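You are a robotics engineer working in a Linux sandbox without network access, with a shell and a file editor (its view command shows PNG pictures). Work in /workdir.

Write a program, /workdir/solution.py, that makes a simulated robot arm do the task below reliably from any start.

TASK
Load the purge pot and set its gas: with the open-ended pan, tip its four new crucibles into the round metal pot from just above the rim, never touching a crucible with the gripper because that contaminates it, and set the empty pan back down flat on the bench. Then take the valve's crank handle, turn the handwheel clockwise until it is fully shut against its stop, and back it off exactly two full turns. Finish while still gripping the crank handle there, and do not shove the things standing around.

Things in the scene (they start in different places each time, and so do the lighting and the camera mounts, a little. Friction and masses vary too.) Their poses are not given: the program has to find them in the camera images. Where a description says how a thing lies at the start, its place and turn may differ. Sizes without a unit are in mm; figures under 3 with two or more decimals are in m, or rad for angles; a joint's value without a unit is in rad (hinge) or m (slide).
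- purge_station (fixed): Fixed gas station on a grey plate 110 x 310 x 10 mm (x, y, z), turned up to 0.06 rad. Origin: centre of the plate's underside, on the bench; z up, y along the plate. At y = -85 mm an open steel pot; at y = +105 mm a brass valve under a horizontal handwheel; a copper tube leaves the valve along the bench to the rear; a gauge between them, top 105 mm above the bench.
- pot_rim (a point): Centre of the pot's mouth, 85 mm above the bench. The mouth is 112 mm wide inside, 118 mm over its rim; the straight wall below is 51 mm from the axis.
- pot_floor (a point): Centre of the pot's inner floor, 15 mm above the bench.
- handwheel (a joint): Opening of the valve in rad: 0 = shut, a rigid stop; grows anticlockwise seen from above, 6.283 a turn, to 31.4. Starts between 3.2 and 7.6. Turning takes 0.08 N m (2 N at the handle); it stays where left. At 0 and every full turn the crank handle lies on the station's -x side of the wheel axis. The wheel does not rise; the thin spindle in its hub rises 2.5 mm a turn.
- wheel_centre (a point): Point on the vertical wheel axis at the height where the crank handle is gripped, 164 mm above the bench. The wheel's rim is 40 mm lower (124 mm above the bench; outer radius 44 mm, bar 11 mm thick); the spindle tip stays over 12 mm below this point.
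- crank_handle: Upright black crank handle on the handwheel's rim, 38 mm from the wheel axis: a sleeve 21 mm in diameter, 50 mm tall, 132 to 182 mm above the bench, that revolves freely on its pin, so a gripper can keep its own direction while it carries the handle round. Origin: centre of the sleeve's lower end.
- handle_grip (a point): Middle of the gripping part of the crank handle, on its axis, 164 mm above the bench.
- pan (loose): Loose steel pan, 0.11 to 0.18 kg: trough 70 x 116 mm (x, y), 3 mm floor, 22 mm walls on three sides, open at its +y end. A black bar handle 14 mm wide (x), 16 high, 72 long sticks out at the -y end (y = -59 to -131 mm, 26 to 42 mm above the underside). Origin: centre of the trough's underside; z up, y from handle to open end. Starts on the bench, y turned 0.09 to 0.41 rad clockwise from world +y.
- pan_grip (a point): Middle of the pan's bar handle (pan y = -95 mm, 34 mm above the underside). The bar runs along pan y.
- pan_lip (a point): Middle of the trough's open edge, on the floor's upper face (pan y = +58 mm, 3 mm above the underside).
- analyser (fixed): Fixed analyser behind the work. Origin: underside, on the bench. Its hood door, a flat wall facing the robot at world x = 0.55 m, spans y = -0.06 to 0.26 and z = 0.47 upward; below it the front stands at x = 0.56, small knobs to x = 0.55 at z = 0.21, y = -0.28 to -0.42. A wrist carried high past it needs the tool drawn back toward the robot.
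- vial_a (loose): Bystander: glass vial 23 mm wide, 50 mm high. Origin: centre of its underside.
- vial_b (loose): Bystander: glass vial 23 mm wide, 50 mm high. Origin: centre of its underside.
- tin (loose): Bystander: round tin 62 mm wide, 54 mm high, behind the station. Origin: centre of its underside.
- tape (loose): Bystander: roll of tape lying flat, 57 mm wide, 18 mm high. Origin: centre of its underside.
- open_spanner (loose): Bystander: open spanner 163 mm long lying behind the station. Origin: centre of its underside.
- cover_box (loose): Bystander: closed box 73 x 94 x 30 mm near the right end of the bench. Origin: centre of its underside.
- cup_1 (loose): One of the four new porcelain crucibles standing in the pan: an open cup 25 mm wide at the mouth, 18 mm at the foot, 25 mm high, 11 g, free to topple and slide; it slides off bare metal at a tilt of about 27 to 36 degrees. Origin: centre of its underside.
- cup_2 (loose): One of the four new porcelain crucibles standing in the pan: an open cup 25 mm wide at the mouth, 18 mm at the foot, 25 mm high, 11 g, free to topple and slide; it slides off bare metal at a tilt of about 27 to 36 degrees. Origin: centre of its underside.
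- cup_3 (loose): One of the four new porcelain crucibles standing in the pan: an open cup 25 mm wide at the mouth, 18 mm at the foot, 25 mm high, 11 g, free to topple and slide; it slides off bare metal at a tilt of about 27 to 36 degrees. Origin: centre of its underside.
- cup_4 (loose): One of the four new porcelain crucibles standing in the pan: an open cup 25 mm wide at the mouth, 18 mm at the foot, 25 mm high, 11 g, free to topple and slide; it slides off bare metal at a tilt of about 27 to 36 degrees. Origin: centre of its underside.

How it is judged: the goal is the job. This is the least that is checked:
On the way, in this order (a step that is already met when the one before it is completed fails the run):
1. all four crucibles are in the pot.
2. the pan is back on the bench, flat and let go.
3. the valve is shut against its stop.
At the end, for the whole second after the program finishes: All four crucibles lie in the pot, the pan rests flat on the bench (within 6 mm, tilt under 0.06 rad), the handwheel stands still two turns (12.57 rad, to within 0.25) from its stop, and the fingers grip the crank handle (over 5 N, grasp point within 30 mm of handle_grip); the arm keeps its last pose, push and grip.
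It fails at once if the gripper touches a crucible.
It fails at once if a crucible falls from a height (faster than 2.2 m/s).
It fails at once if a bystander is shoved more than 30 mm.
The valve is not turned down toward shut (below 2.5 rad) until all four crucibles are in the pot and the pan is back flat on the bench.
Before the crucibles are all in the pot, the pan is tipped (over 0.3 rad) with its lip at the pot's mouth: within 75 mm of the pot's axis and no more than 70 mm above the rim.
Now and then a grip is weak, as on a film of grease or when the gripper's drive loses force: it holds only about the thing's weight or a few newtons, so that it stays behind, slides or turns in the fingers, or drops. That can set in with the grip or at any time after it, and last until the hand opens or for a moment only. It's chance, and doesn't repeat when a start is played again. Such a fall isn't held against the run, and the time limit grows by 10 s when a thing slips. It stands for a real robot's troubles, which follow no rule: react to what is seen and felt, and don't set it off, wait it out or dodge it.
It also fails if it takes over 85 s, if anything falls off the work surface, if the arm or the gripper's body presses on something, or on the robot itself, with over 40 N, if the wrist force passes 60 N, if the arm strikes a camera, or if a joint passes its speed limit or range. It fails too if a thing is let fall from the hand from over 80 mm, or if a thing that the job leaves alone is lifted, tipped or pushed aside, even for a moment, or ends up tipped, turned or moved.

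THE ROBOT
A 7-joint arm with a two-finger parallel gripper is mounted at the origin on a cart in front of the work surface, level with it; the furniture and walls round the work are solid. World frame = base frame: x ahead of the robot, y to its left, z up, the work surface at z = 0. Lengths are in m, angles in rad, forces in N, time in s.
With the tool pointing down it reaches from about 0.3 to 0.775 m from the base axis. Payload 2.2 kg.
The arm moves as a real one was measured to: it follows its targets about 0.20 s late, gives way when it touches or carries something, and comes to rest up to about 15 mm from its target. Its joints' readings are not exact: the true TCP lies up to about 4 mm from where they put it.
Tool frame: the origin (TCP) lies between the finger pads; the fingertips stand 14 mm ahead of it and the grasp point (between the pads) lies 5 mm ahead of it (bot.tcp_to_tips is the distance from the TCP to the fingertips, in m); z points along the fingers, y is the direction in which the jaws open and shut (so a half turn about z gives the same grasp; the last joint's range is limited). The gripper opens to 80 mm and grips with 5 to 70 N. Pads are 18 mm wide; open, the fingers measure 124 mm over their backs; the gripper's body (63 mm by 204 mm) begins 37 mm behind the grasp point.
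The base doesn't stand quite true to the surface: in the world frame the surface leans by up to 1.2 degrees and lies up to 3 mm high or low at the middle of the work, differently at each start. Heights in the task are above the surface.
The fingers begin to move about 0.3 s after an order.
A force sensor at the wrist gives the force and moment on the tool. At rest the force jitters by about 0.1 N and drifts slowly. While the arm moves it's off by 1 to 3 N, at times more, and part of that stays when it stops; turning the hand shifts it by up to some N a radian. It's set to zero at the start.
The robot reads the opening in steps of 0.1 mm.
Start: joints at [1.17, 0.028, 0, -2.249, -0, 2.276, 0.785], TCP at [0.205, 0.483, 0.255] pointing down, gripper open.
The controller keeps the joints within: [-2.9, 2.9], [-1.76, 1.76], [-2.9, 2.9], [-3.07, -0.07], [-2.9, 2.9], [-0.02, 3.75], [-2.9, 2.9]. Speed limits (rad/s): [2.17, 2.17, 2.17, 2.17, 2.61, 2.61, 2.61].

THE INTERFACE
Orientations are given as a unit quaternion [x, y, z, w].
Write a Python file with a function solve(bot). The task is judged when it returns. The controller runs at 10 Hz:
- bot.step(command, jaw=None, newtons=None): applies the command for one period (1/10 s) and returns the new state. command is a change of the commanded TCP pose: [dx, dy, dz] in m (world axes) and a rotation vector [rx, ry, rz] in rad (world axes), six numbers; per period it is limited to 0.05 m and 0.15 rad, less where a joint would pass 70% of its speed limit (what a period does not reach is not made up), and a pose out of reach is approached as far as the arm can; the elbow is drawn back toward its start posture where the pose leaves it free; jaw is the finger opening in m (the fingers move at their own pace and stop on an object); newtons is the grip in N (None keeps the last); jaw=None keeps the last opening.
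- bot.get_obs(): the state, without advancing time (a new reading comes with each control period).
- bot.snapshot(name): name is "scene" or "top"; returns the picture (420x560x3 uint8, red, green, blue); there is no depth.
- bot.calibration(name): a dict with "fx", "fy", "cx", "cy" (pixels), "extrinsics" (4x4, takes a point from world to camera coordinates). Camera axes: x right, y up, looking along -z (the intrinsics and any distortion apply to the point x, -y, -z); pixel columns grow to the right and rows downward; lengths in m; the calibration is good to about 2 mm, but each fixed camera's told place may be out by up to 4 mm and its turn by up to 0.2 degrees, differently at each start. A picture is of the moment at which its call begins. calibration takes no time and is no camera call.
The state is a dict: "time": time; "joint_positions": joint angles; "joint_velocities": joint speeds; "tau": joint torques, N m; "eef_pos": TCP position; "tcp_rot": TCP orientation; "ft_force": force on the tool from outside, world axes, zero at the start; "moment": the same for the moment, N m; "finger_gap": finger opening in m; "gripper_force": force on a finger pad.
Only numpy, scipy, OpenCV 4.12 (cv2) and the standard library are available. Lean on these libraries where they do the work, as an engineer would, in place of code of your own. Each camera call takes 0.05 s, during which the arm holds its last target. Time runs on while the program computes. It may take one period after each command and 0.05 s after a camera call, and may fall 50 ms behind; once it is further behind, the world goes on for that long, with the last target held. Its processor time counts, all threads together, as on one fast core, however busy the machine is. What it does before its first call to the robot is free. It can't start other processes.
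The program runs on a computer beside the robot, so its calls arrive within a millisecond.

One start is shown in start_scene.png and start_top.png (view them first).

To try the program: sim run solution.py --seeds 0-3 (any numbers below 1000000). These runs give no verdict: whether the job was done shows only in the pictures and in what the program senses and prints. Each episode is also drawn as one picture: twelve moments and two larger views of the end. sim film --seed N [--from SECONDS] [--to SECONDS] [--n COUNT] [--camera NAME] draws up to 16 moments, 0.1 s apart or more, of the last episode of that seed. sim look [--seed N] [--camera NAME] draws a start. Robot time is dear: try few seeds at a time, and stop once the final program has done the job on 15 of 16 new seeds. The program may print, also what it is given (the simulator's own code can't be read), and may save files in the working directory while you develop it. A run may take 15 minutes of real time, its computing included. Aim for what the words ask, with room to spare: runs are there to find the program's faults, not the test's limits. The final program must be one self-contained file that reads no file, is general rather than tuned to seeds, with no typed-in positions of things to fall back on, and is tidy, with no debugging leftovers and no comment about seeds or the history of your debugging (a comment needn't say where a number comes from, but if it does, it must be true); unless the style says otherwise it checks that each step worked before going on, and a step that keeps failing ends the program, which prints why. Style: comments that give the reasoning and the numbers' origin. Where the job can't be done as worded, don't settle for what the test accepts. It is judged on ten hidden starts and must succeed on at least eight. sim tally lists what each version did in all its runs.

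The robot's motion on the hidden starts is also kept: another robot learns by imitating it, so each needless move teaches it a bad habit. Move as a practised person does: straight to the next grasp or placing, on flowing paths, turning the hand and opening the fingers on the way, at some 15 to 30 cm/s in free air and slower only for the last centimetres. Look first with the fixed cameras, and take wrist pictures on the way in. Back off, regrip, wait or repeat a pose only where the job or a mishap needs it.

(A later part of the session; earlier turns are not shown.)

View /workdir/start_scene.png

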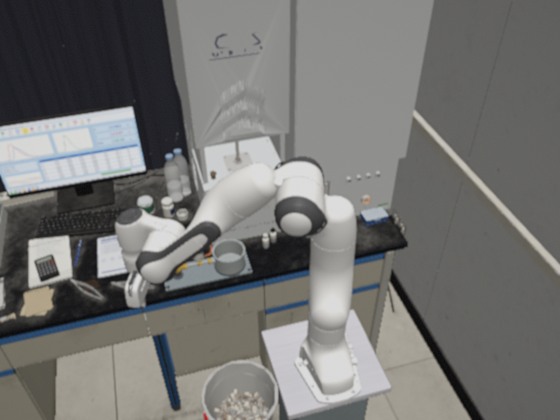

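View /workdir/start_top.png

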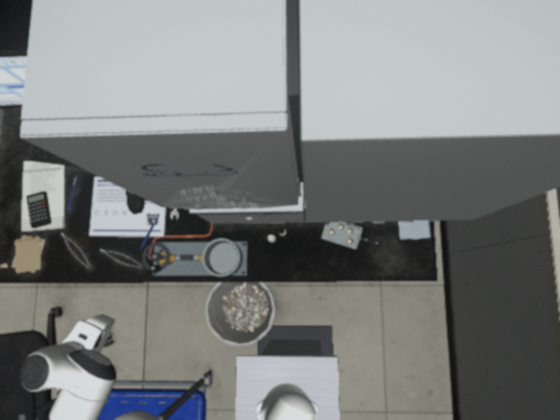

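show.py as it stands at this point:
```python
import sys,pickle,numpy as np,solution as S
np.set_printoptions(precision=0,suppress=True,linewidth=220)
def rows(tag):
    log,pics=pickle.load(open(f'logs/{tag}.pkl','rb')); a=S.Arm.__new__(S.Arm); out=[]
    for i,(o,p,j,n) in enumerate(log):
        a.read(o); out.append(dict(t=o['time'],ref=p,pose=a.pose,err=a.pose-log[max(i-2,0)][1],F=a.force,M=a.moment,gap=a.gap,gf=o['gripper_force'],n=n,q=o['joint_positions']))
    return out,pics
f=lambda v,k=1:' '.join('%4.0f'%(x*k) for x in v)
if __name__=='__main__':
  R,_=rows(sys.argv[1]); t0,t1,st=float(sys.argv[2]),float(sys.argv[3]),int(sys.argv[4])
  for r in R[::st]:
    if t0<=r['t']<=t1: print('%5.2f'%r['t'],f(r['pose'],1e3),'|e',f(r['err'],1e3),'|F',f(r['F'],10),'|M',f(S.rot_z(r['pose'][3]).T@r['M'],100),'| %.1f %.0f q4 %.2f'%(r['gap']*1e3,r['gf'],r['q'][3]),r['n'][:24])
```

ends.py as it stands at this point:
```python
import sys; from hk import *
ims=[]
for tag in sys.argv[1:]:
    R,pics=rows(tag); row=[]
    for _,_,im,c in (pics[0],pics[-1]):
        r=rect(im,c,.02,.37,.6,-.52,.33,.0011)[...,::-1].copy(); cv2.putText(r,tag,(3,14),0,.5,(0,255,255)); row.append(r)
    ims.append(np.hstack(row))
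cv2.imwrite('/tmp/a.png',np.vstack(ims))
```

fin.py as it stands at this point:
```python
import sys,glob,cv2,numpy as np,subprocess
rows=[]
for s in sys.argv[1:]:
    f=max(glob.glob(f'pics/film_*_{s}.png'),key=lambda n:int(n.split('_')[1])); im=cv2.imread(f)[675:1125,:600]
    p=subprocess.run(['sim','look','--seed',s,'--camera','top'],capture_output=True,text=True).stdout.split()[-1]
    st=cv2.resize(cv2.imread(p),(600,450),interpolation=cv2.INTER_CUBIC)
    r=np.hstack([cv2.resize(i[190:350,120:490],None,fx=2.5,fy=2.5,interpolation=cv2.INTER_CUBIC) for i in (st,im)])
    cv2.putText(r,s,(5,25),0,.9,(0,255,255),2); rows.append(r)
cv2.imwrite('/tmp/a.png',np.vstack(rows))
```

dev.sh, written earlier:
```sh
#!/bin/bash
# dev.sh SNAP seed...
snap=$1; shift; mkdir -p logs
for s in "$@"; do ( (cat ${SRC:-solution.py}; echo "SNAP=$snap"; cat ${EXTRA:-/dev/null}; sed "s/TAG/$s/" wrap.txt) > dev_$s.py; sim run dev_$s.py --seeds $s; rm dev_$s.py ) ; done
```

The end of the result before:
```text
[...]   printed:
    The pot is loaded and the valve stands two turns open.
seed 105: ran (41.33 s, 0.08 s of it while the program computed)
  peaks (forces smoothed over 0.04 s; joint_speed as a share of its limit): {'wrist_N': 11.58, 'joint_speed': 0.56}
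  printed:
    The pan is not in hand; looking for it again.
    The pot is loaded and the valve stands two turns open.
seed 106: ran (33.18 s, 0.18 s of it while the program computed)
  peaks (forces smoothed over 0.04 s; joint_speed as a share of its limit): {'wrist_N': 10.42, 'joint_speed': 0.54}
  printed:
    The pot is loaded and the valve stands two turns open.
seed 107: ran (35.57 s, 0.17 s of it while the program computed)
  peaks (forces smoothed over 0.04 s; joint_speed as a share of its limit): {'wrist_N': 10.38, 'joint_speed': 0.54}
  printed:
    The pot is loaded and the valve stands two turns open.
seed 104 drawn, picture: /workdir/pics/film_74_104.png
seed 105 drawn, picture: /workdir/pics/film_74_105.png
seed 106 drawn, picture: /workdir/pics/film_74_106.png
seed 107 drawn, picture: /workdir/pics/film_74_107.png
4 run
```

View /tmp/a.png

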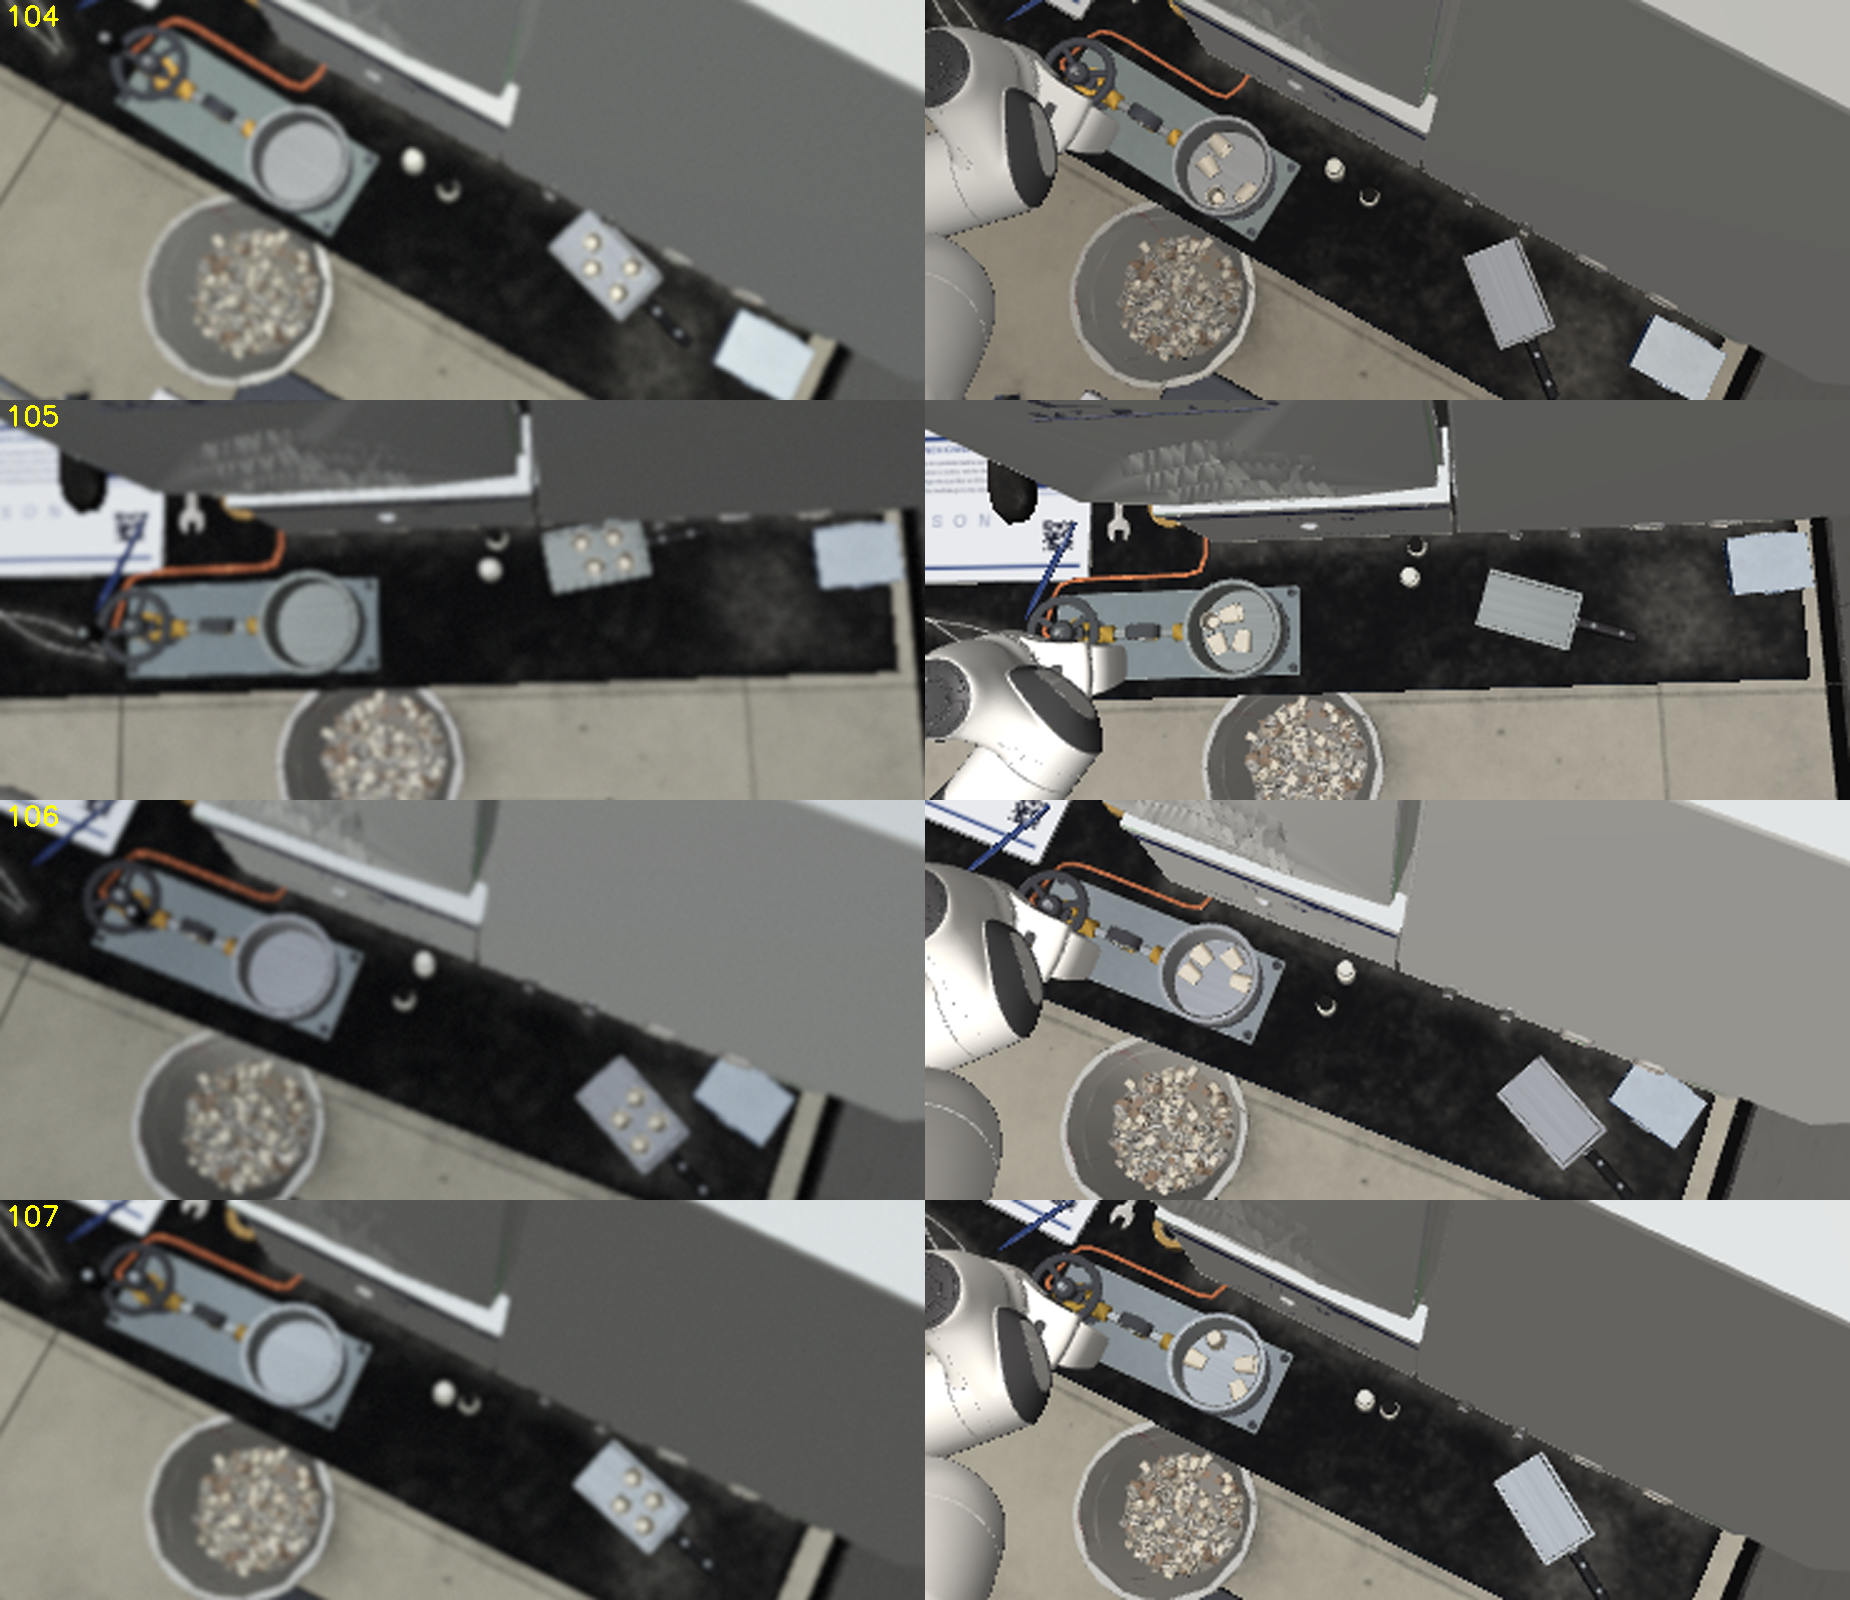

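```bash
cd /workdir && sim film --seed 105 --from 4 --to 16 --n 16 --camera top; sim film --seed 105 --from 4 --to 9 --n 12 --camera scene
```

```text
picture: /workdir/pics/part_4_105.png
picture: /workdir/pics/part_5_105.png
```

View /workdir/pics/part_4_105.png

View /workdir/pics/part_5_105.png

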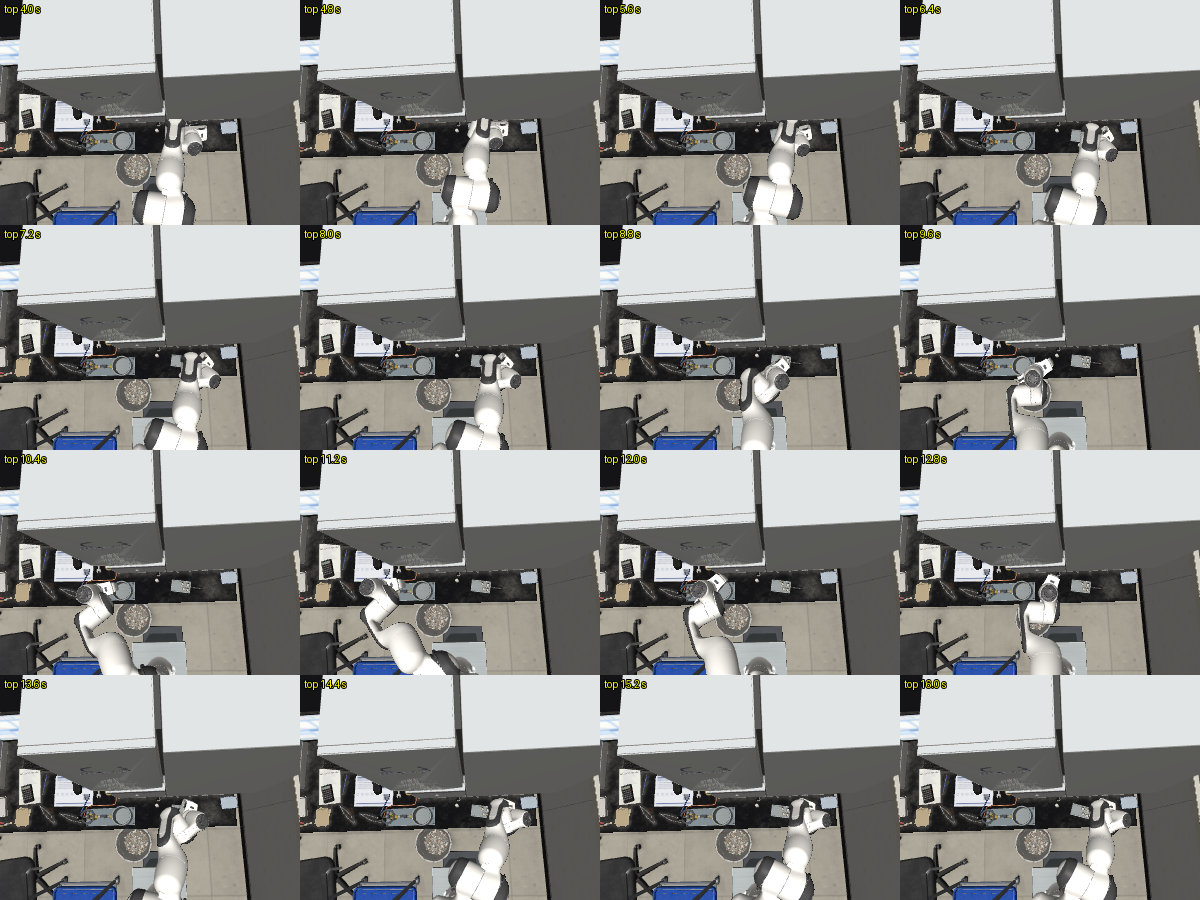

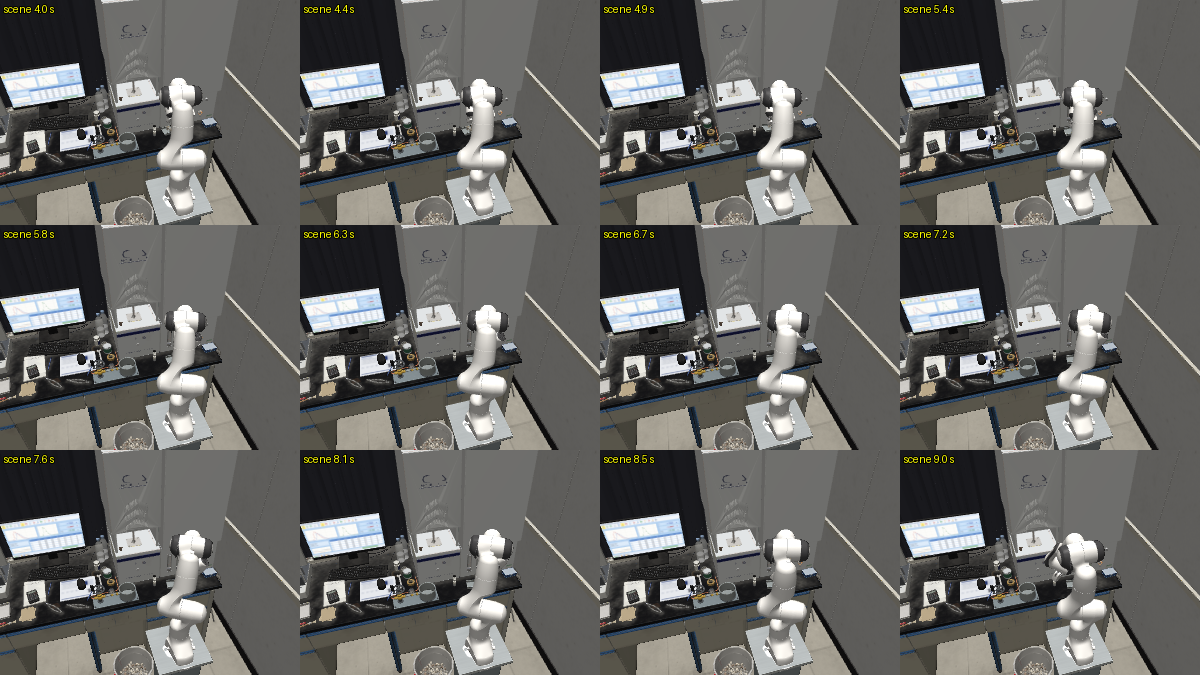

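```bash
cd /workdir && SRC=with_dbg.py ./dev.sh 0 105; python3 show.py 105 3.8 9 1; cat hk.py; python3 ends.py 105
```

```text
seed 105: ran (41.37 s, 0.32 s of it while the program computed)
  peaks (forces smoothed over 0.04 s; joint_speed as a share of its limit): {'wrist_N': 11.71, 'joint_speed': 0.56}
  printed:
    The pan is not in hand; looking for it again.
    DBG [ 0.489 -0.144 -0.313] 3.264 0.0 10.7583
    DBG lip [0.0002] 0.0 -0.06
    DBG lip [0.0002 0.0006] 0.015 0.35
    DBG [ 0.485 -0.145 -0.401] 0.0 4.159999999999999 29.5917
    DBG shift 0.00022164992109508752
    DBG stop -0.01332978342581903 10.380800575083981
    DBG end -0.012449731304959855
    The pot is loaded and the valve stands two turns open.
seed 105 drawn, picture: /workdir/pics/film_75_105.png
1 run
 3.86  521 -156  112 -1489  438 |e   -3    2    1    9   -4 |F    1  -13    5 |M    1   -1   -1 | 0.5 0 q4 -2.35 move<approach<draw_out
 3.96  526 -175  104 -1517  459 |e   -3    2   -0   10   -6 |F   -2  -12   11 |M   -2   -3   -3 | 0.5 0 q4 -2.30 move<approach<draw_out
 4.06  531 -190   97 -1539  477 |e   -2    1   -1   10   -6 |F  -11  -11    7 |M   -0   -4   -5 | 0.5 0 q4 -2.26 move<approach<draw_out
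 4.16  538 -199   89 -1554  491 |e   -1    1   -1    9   -3 |F   -1  -24   10 |M    1   -4   -6 | 0.5 0 q4 -2.21 move<approach<draw_out
 4.26  545 -204   80 -1562  498 |e   -1    1    1    7   -1 |F    0   -3    7 |M    3   -2   -5 | 0.5 0 q4 -2.17 move<approach<draw_out
 4.36  551 -204   72 -1566  499 |e   -0    2    0    5   -1 |F    5   -6   -0 |M    4    1   -3 | 0.5 0 q4 -2.14 move<approach<draw_out
 4.46  556 -202   65 -1568  499 |e    2    3   -3    3   -1 |F   -0   -7    5 |M    4    4   -1 | 0.5 0 q4 -2.11 move<approach<draw_out
 4.56  559 -201   57 -1569  499 |e    2    4   -2    2   -1 |F    9    6   -3 |M    4    5    1 | 0.5 0 q4 -2.09 move<approach<draw_out
 4.66  561 -204   52 -1569  502 |e    3    2    0    2    2 |F    4   -7   39 |M   36  -24  -13 | 0.5 1 q4 -2.07 move<approach<draw_out
 4.76  563 -206   49 -1569  507 |e    5   -1    4    1    7 |F   12  -21   40 |M   43  -24  -12 | 0.5 1 q4 -2.05 move<approach<draw_out
 4.86  562 -208   44 -1570  508 |e    4   -2    6    1    8 |F    8  -12   24 |M   44   -7   -6 | 0.5 1 q4 -2.04 move<draw_out<take_pan
 4.96  561 -208   40 -1571  504 |e    3   -2    5    0    4 |F   14   -5   24 |M   43    5   -1 | 0.5 1 q4 -2.03 move<draw_out<take_pan
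 5.06  559 -209   36 -1568  499 |e    3   -2   -0    2   -1 |F    4    7   10 |M   13   14    4 | 0.5 0 q4 -2.03 move<draw_out<take_pan
 5.16  557 -211   34 -1556  498 |e    7   -0   -5    6   -2 |F   19   11   41 |M   59   17    2 | 0.5 2 q4 -2.04 move<draw_out<take_pan
 5.26  555 -214   34 -1533  503 |e   12   -0   -8    4    3 |F   23   -1   39 |M   67   14   -1 | 0.5 2 q4 -2.04 move<draw_out<take_pan
 5.36  550 -215   34 -1500  506 |e   14   -1   -9   -9    6 |F   11   -3   14 |M   46    8   -4 | 0.5 2 q4 -2.06 move<draw_out<take_pan
 5.46  542 -216   34 -1455  504 |e   11   -3   -9  -18    4 |F    8   -1    6 |M   30    7   -3 | 0.5 2 q4 -2.09 move<draw_out<take_pan
 5.56  532 -215   35 -1402  500 |e    8   -4   -8  -18    0 |F   10   -7    0 |M   14    4   -1 | 0.5 0 q4 -2.12 move<draw_out<take_pan
 5.66  523 -214   36 -1347  496 |e    3   -4   -8  -15   -4 |F    3    2   -8 |M    4    0   -3 | 0.5 0 q4 -2.16 move<draw_out<take_pan
 5.76  514 -212   37 -1290  494 |e    1   -3   -7  -12   -6 |F    2  -11   -1 |M    0    4   -2 | 0.5 0 q4 -2.19 move<draw_out<take_pan
 5.86  508 -210   39 -1234  495 |e   -0   -2   -6   -9   -5 |F   14   -8   -5 |M    3    3   -2 | 0.5 0 q4 -2.21 move<draw_out<take_pan
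 5.96  502 -208   41 -1179  497 |e    0   -1   -4   -7   -3 |F    5   -2   -5 |M    3    0   -3 | 0.5 0 q4 -2.23 move<draw_out<take_pan
 6.06  497 -206   42 -1124  498 |e    1   -0   -2   -5   -2 |F    2   -1    7 |M    4    1   -0 | 0.5 0 q4 -2.25 move<draw_out<take_pan
 6.16  492 -205   43 -1078  498 |e    1   -0   -2  -11   -2 |F    5    1    8 |M    5    3    1 | 0.5 0 q4 -2.26 move<draw_out<take_pan
 6.26  488 -205   44 -1046  498 |e    1   -1   -1  -16   -2 |F    1   -7    5 |M    2    4    0 | 0.5 0 q4 -2.28 move<draw_out<take_pan
 6.36  485 -205   46 -1025  498 |e    0   -2   -0  -12   -2 |F    1   -4   -5 |M    0    4   -1 | 0.5 0 q4 -2.28 move<draw_out<take_pan
 6.46  484 -205   51 -1001  498 |e   -1   -2   -1   10   -2 |F  -10    2    3 |M   -3    5   -0 | 0.5 0 q4 -2.29 move<draw_out<take_pan
 6.56  485 -205   60 -985  500 |e   -0   -2   -4   25    0 |F   -6   -7    1 |M    1    1    1 | 0.5 0 q4 -2.30 move<draw_out<take_pan
 6.66  486 -205   68 -983  504 |e    1   -2   -4   28    4 |F   -1  -10   11 |M    3    1   -2 | 0.5 0 q4 -2.31 move<approach<take_pan
 6.76  486 -204   74 -983  506 |e    1   -0   -1   27    6 |F    5    1   10 |M    5    1   -1 | 0.5 0 q4 -2.32 move<approach<take_pan
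 6.86  484 -202   77 -974  505 |e   -0    1    2   27    5 |F   -1   -7    2 |M    5    2   -3 | 0.5 0 q4 -2.33 move<approach<take_pan
 6.96  480 -200   77 -955  503 |e   -1    2    3   19    3 |F    4   -6    0 |M    3    3   -1 | 6.7 0 q4 -2.34 move<approach<take_pan
 7.06  474 -198   76 -929  500 |e   -1    2    2   -1   -0 |F    1   -1   15 |M    3    5   -1 | 16.2 0 q4 -2.35 move<approach<take_pan
 7.16  468 -197   73 -891  499 |e   -1    1    0  -25   -1 |F    5  -15    6 |M    2    4   -0 | 26.1 0 q4 -2.36 move<approach<take_pan
 7.26  462 -197   70 -852  501 |e   -1    0    2  -34    1 |F    3  -10    6 |M    1    3   -0 | 36.2 0 q4 -2.37 move<approach<take_pan
 7.36  458 -196   66 -817  503 |e   -2    0    6  -28    3 |F    4   -8    4 |M    2    5   -1 | 46.0 0 q4 -2.37 move<approach<take_pan
 7.46  454 -194   60 -790  503 |e   -4    1    9  -16    3 |F    0   -6   14 |M    3    1   -3 | 49.5 0 q4 -2.37 move<approach<take_pan
 7.56  453 -194   56 -770  505 |e   -5    1   13    0    5 |F  -29  -10  105 |M   66    4   10 | 49.9 5 q4 -2.37 move<approach<take_pan
 7.66  453 -195   56 -761  508 |e   -5    1   19   10    8 |F  -24   -8  108 |M   67    3   11 | 49.9 6 q4 -2.37 move<cross_over<load_pot
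 7.76  453 -195   56 -758  508 |e   -5   -0   22   13    8 |F  -16    4   51 |M   39   15   11 | 49.9 3 q4 -2.37 move<cross_over<load_pot
 7.86  453 -195   58 -750  502 |e    1   -2   -1   20    1 |F    4    4    1 |M   18    5    3 | 49.9 0 q4 -2.37 move<cross_over<load_pot
 7.96  452 -196   62 -751  489 |e    2   -2   -5   20   -2 |F    4   -1  -10 |M   -2    3   -1 | 54.0 0 q4 -2.38 move<cross_over<load_pot
 8.06  451 -196   72 -756  471 |e    4   -2   -9   15   -2 |F    3   -4   -2 |M   -8   -1    0 | 54.9 0 q4 -2.39 move<cross_over<load_pot
 8.16  450 -194   88 -765  453 |e    7   -3  -11    8    4 |F    9  -19   -4 |M   -7   -1   -3 | 55.0 0 q4 -2.42 move<cross_over<load_pot
 8.26  448 -188  107 -776  435 |e    9   -3   -9    4   10 |F   -7   -7  -18 |M   -7   -7   -5 | 55.0 0 q4 -2.45 move<cross_over<load_pot
 8.36  446 -176  126 -790  418 |e    9   -2   -3    2   14 |F   -1  -21   -9 |M   -4   -6   -4 | 55.0 0 q4 -2.49 move<cross_over<load_pot
 8.46  443 -155  141 -809  404 |e    7    3    2    1   19 |F    7   -8    4 |M   -1    0   -2 | 55.0 0 q4 -2.54 move<cross_over<load_pot
 8.56  440 -131  150 -830  386 |e    3    6    5    3   19 |F    9   -6   13 |M    1    5   -2 | 55.0 0 q4 -2.58 move<cross_over<load_pot
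 8.66  437 -106  155 -852  363 |e   -0    8    6    6   11 |F   -3   -5   11 |M    2    6   -1 | 55.0 0 q4 -2.62 move<cross_over<load_pot
 8.76  436  -83  156 -875  339 |e   -3    8    4    7    1 |F   -6  -25    8 |M    1    6   -2 | 55.0 0 q4 -2.66 move<cross_over<load_pot
 8.86  436  -62  158 -900  318 |e   -4    7    1    6   -6 |F   -6    2   11 |M   -2    4   -0 | 55.0 0 q4 -2.68 move<cross_over<load_pot
 8.96  437  -42  160 -926  300 |e   -4    5   -1    5   -9 |F    7    0   -6 |M   -2    2   -1 | 55.0 0 q4 -2.69 move<cross_over<load_pot
import sys; from show import *; from viz import *
np.set_printoptions(precision=3)
def view(im,c):
    v=S.View.__new__(S.View); v.lens=c; v.rgb=im.astype(np.float32); v.grey=v.rgb.mean(2); return v
if __name__=='__main__':
  ims=[]
  for tag in sys.argv[1:]:
    R,pics=rows(tag); v=view(*pics[0][2:]); p0=S.find_pan(v,S.find_station(v)); print(tag,p0)
    row=[]
    last=max(i for i,r in enumerate(R) if 'draw_out' in r['n']); g=max(i for i,r in enumerate(R) if 'take_pan' in r['n'])
    for j in (1,min(pics[1:],key=lambda p:abs(p[0]-last+10))[0],min(pics[1:],key=lambda p:abs(p[0]-last-1))[0],min(pics[1:],key=lambda p:abs(p[0]-g-2))[0]):
        _,_,im,c=min(pics,key=lambda p:abs(p[0]-j))
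        r=rect(im,c,.02,.40,.62,p0[1]-.15,p0[1]+.1,.0006)[...,::-1].copy(); px=lambda P:(int((p0[1]+.1-P[1])/.0006),int((.62-P[0])/.0006))
        for P in S.on_bench(p0,S.PAN_EDGES[::2,:3]): cv2.circle(r,px(P),1,(0,255,0),-1)
        for y in (-.112,-.058,0): cv2.circle(r,px(S.on_bench(p0,[0,y,0])),2,(0,255,0),-1)
        cv2.circle(r,px(R[j-1]['pose']),4,(0,0,255),-1); row.append(r[:360,:410])
    ims.append(np.hstack(row))
  cv2.imwrite('/tmp/a.png',np.vstack(ims))
```

```bash
cd /workdir && sim run solution.py --seeds 108-111; python3 fin.py 108 109 110 111
```

View /tmp/a.png

```text
seed 108: ran (31.26 s, 0.06 s of it while the program computed)
  peaks (forces smoothed over 0.04 s; joint_speed as a share of its limit): {'wrist_N': 13.2, 'joint_speed': 0.59}
  printed:
    The pot is loaded and the valve stands two turns open.
seed 109: ran (34.23 s, 0.12 s of it while the program computed)
  peaks (forces smoothed over 0.04 s; joint_speed as a share of its limit): {'wrist_N': 10.47, 'joint_speed': 0.55}
  printed:
    The pot is loaded and the valve stands two turns open.
seed 110: ran (30.64 s, 0.14 s of it while the program computed)
  peaks (forces smoothed over 0.04 s; joint_speed as a share of its limit): {'wrist_N': 12.76, 'joint_speed': 0.54}
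  printed:
    The pot is loaded and the valve stands two turns open.
seed 111: ran (31.07 s, 0.07 s of it while the program computed)
  peaks (forces smoothed over 0.04 s; joint_speed as a share of its limit): {'wrist_N': 11.06, 'joint_speed': 0.58}
  printed:
    The pot is loaded and the valve stands two turns open.
seed 108 drawn, picture: /workdir/pics/film_79_108.png
seed 109 drawn, picture: /workdir/pics/film_79_109.png
seed 110 drawn, picture: /workdir/pics/film_79_110.png
seed 111 drawn, picture: /workdir/pics/film_79_111.png
4 run
```

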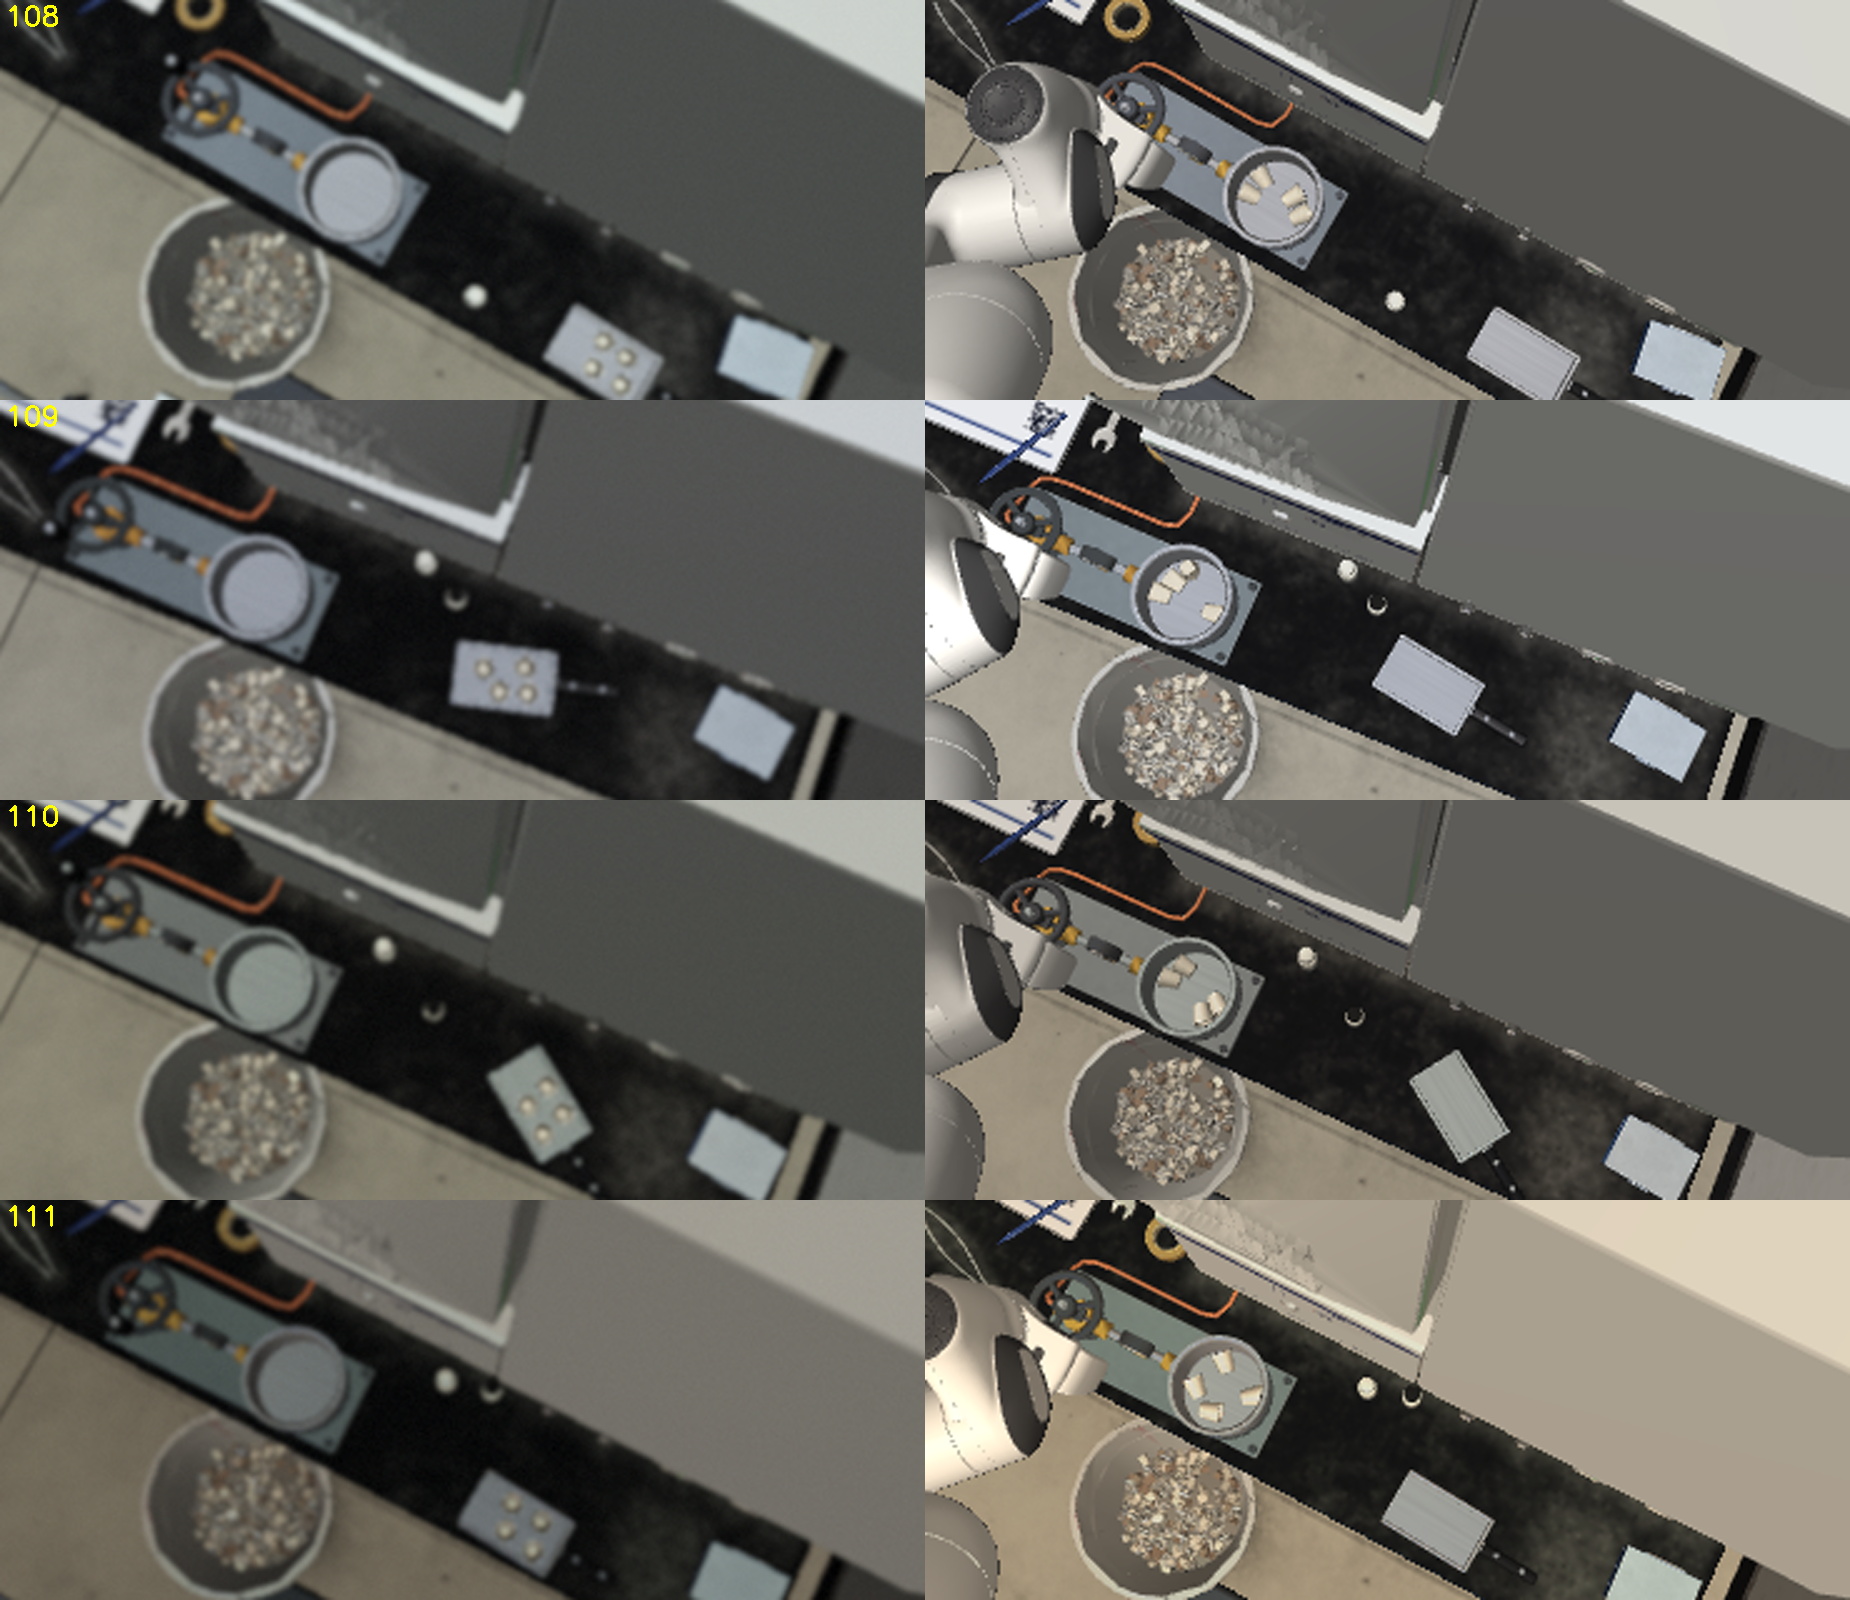

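```bash
cd /workdir && sim run solution.py --seeds 112-115; python3 fin.py 112 113 114 115; sim tally | tail -25
```

View /tmp/a.png

```text
seed 112: ran (34.28 s, 0.08 s of it while the program computed)
  peaks (forces smoothed over 0.04 s; joint_speed as a share of its limit): {'wrist_N': 14.06, 'joint_speed': 0.58}
  printed:
    The pot is loaded and the valve stands two turns open.
seed 113: ran (32.87 s, 0.07 s of it while the program computed)
  peaks (forces smoothed over 0.04 s; joint_speed as a share of its limit): {'wrist_N': 11.8, 'joint_speed': 0.57}
  printed:
    The pot is loaded and the valve stands two turns open.
seed 114: ran (34.0 s, 0.1 s of it while the program computed)
  peaks (forces smoothed over 0.04 s; joint_speed as a share of its limit): {'wrist_N': 10.47, 'joint_speed': 0.57}
  printed:
    The pot is loaded and the valve stands two turns open.
seed 115: ran (28.41 s, 0.11 s of it while the program computed)
  peaks (forces smoothed over 0.04 s; joint_speed as a share of its limit): {'wrist_N': 9.81, 'joint_speed': 0.59}
  printed:
    The pot is loaded and the valve stands two turns open.
seed 112 drawn, picture: /workdir/pics/film_83_112.png
seed 113 drawn, picture: /workdir/pics/film_83_113.png
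seed 114 drawn, picture: /workdir/pics/film_83_114.png
seed 115 drawn, picture: /workdir/pics/film_83_115.png
4 run
versions 1-23: 56 runs
version 24, dev_5.py: 1 runs, on seeds 5; peak wrist force 11 N, highest fall 54 mm, largest shift of a thing to be left alone 0 mm
version 25, dev_4.py: 1 runs, on seeds 4; peak wrist force 12 N, highest fall 54 mm, largest shift of a thing to be left alone 0 mm
version 26, dev_35.py: 1 runs, on seeds 35; peak wrist force 11 N, highest fall 52 mm, largest shift of a thing to be left alone 0 mm
version 27, dev_2.py: 1 runs, on seeds 2; peak wrist force 2 N, highest fall 18 mm, largest shift of a thing to be left alone 0 mm
version 28, dev_3.py: 1 runs, on seeds 3; peak wrist force 8 N, highest fall 35 mm, largest shift of a thing to be left alone 0 mm
version 29, dev_9.py: 1 runs, on seeds 9; peak wrist force 10 N, highest fall 60 mm, largest shift of a thing to be left alone 0 mm
version 30, dev_2.py: 1 runs, on seeds 2; peak wrist force 12 N, highest fall 6 mm, largest shift of a thing to be left alone 0 mm
version 31, dev_27.py: 1 runs, on seeds 27; peak wrist force 9 N, highest fall 1 mm, largest shift of a thing to be left alone 0 mm
version 32, dev_2.py: 1 runs, on seeds 2; peak wrist force 11 N, highest fall 46 mm, largest shift of a thing to be left alone 0 mm
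version 33, dev_27.py: 1 runs, on seeds 27; peak wrist force 10 N, highest fall 46 mm, largest shift of a thing to be left alone 0 mm
version 34, solution.py as it stands: 16 runs, on seeds 100-115; peak wrist force 14 N, highest fall 65 mm, largest shift of a thing to be left alone 0 mm
version 35, dev_105.py: 1 runs, on seeds 105; peak wrist force 12 N, highest fall 56 mm, largest shift of a thing to be left alone 0 mm
```

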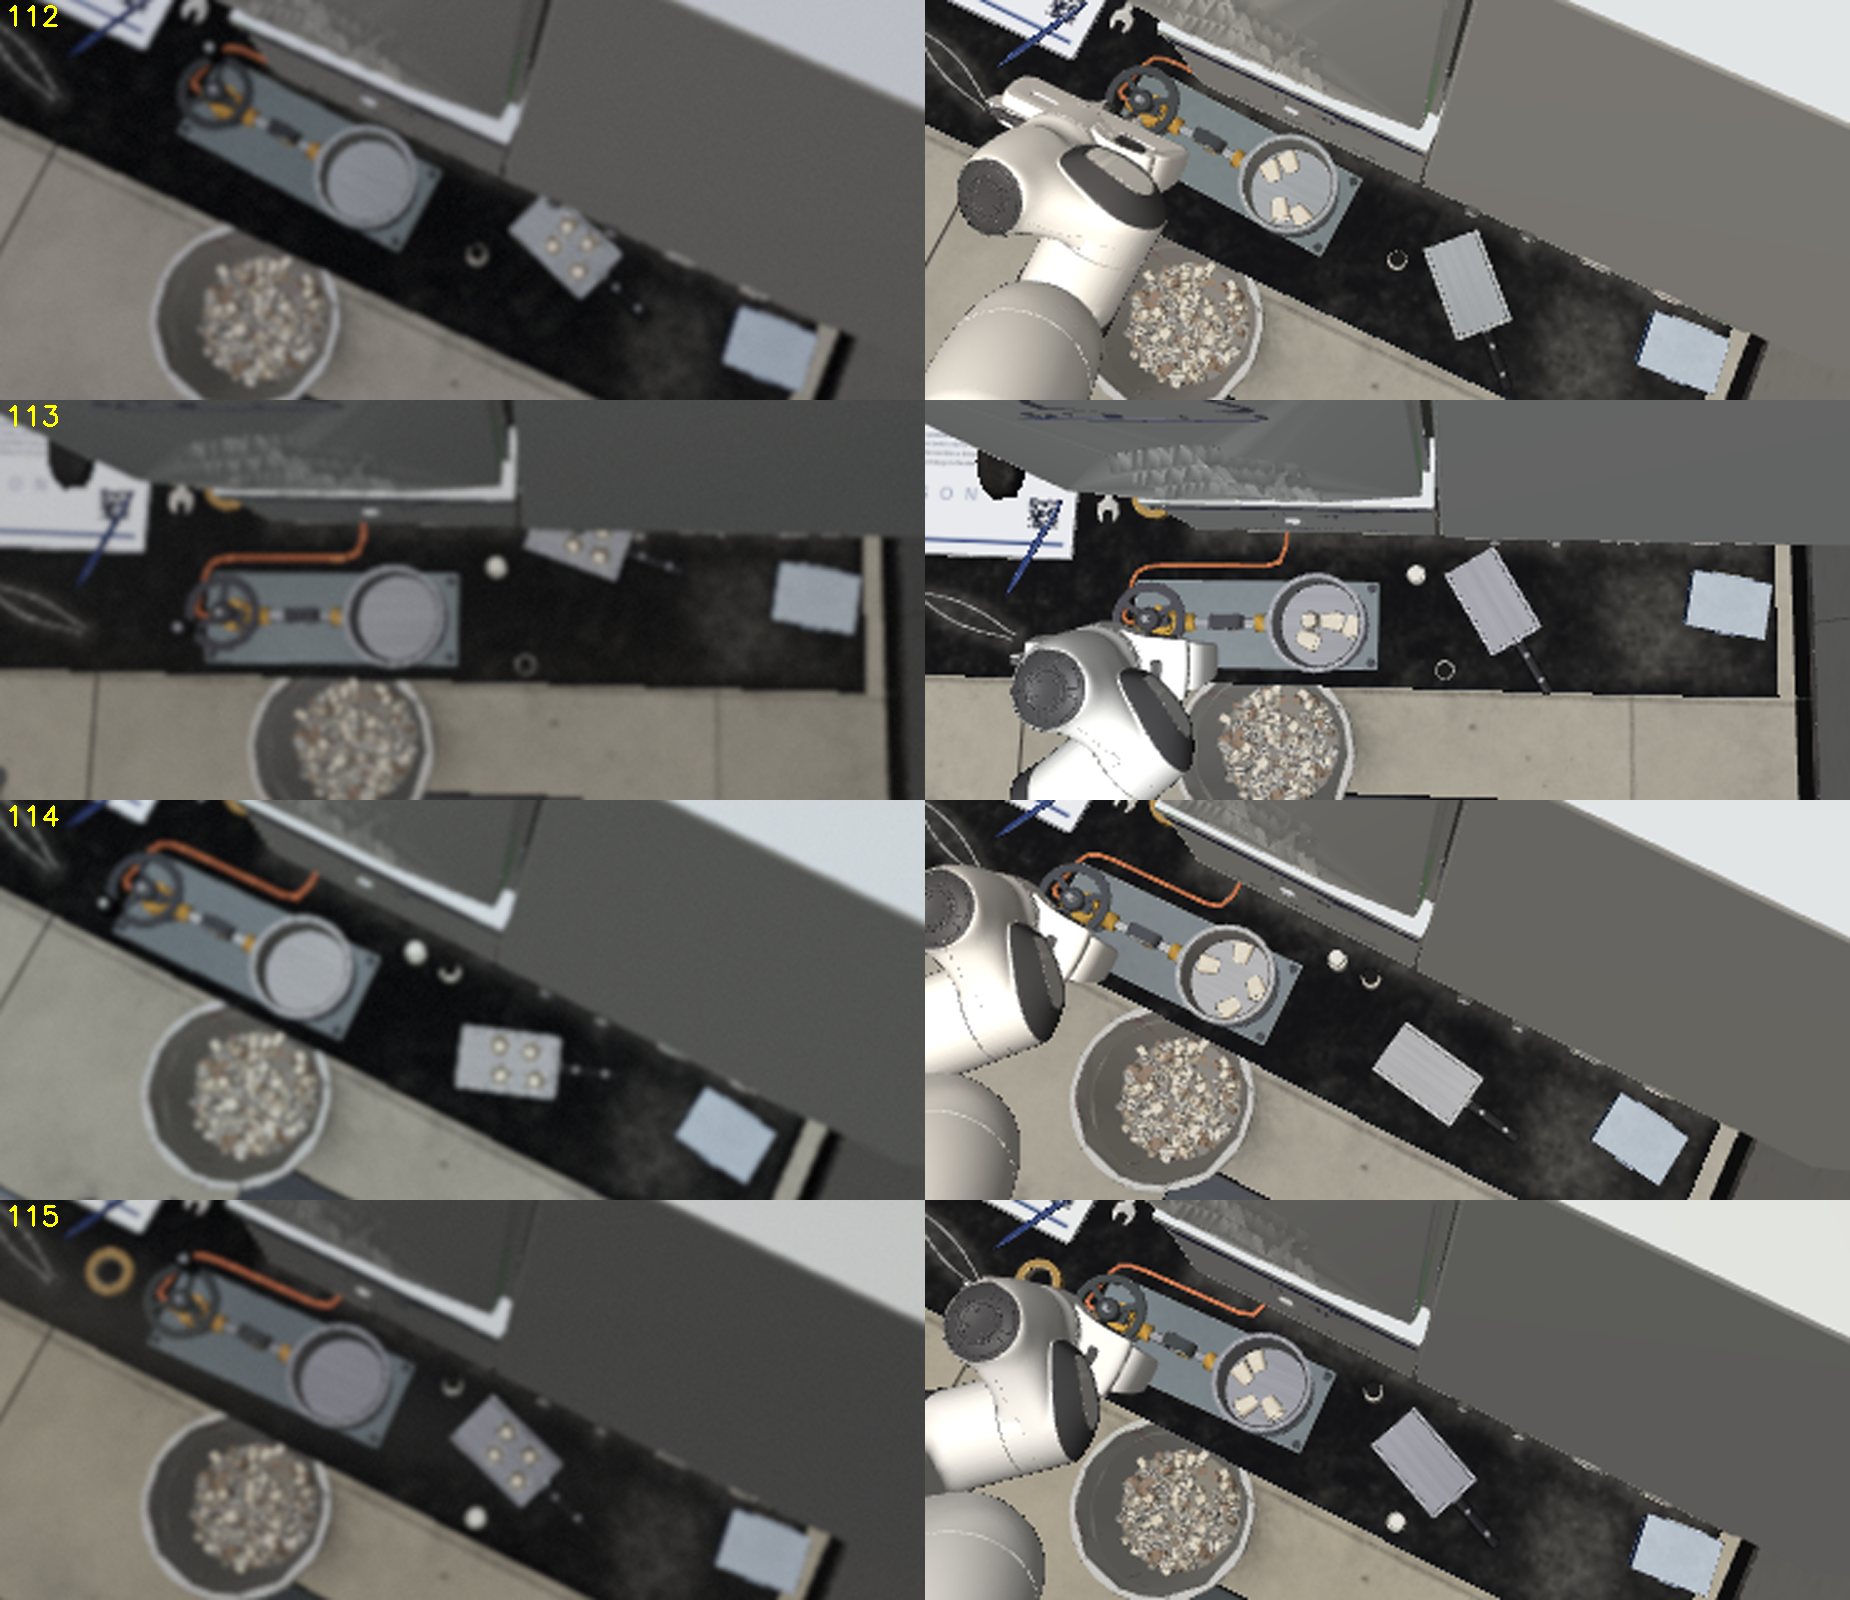

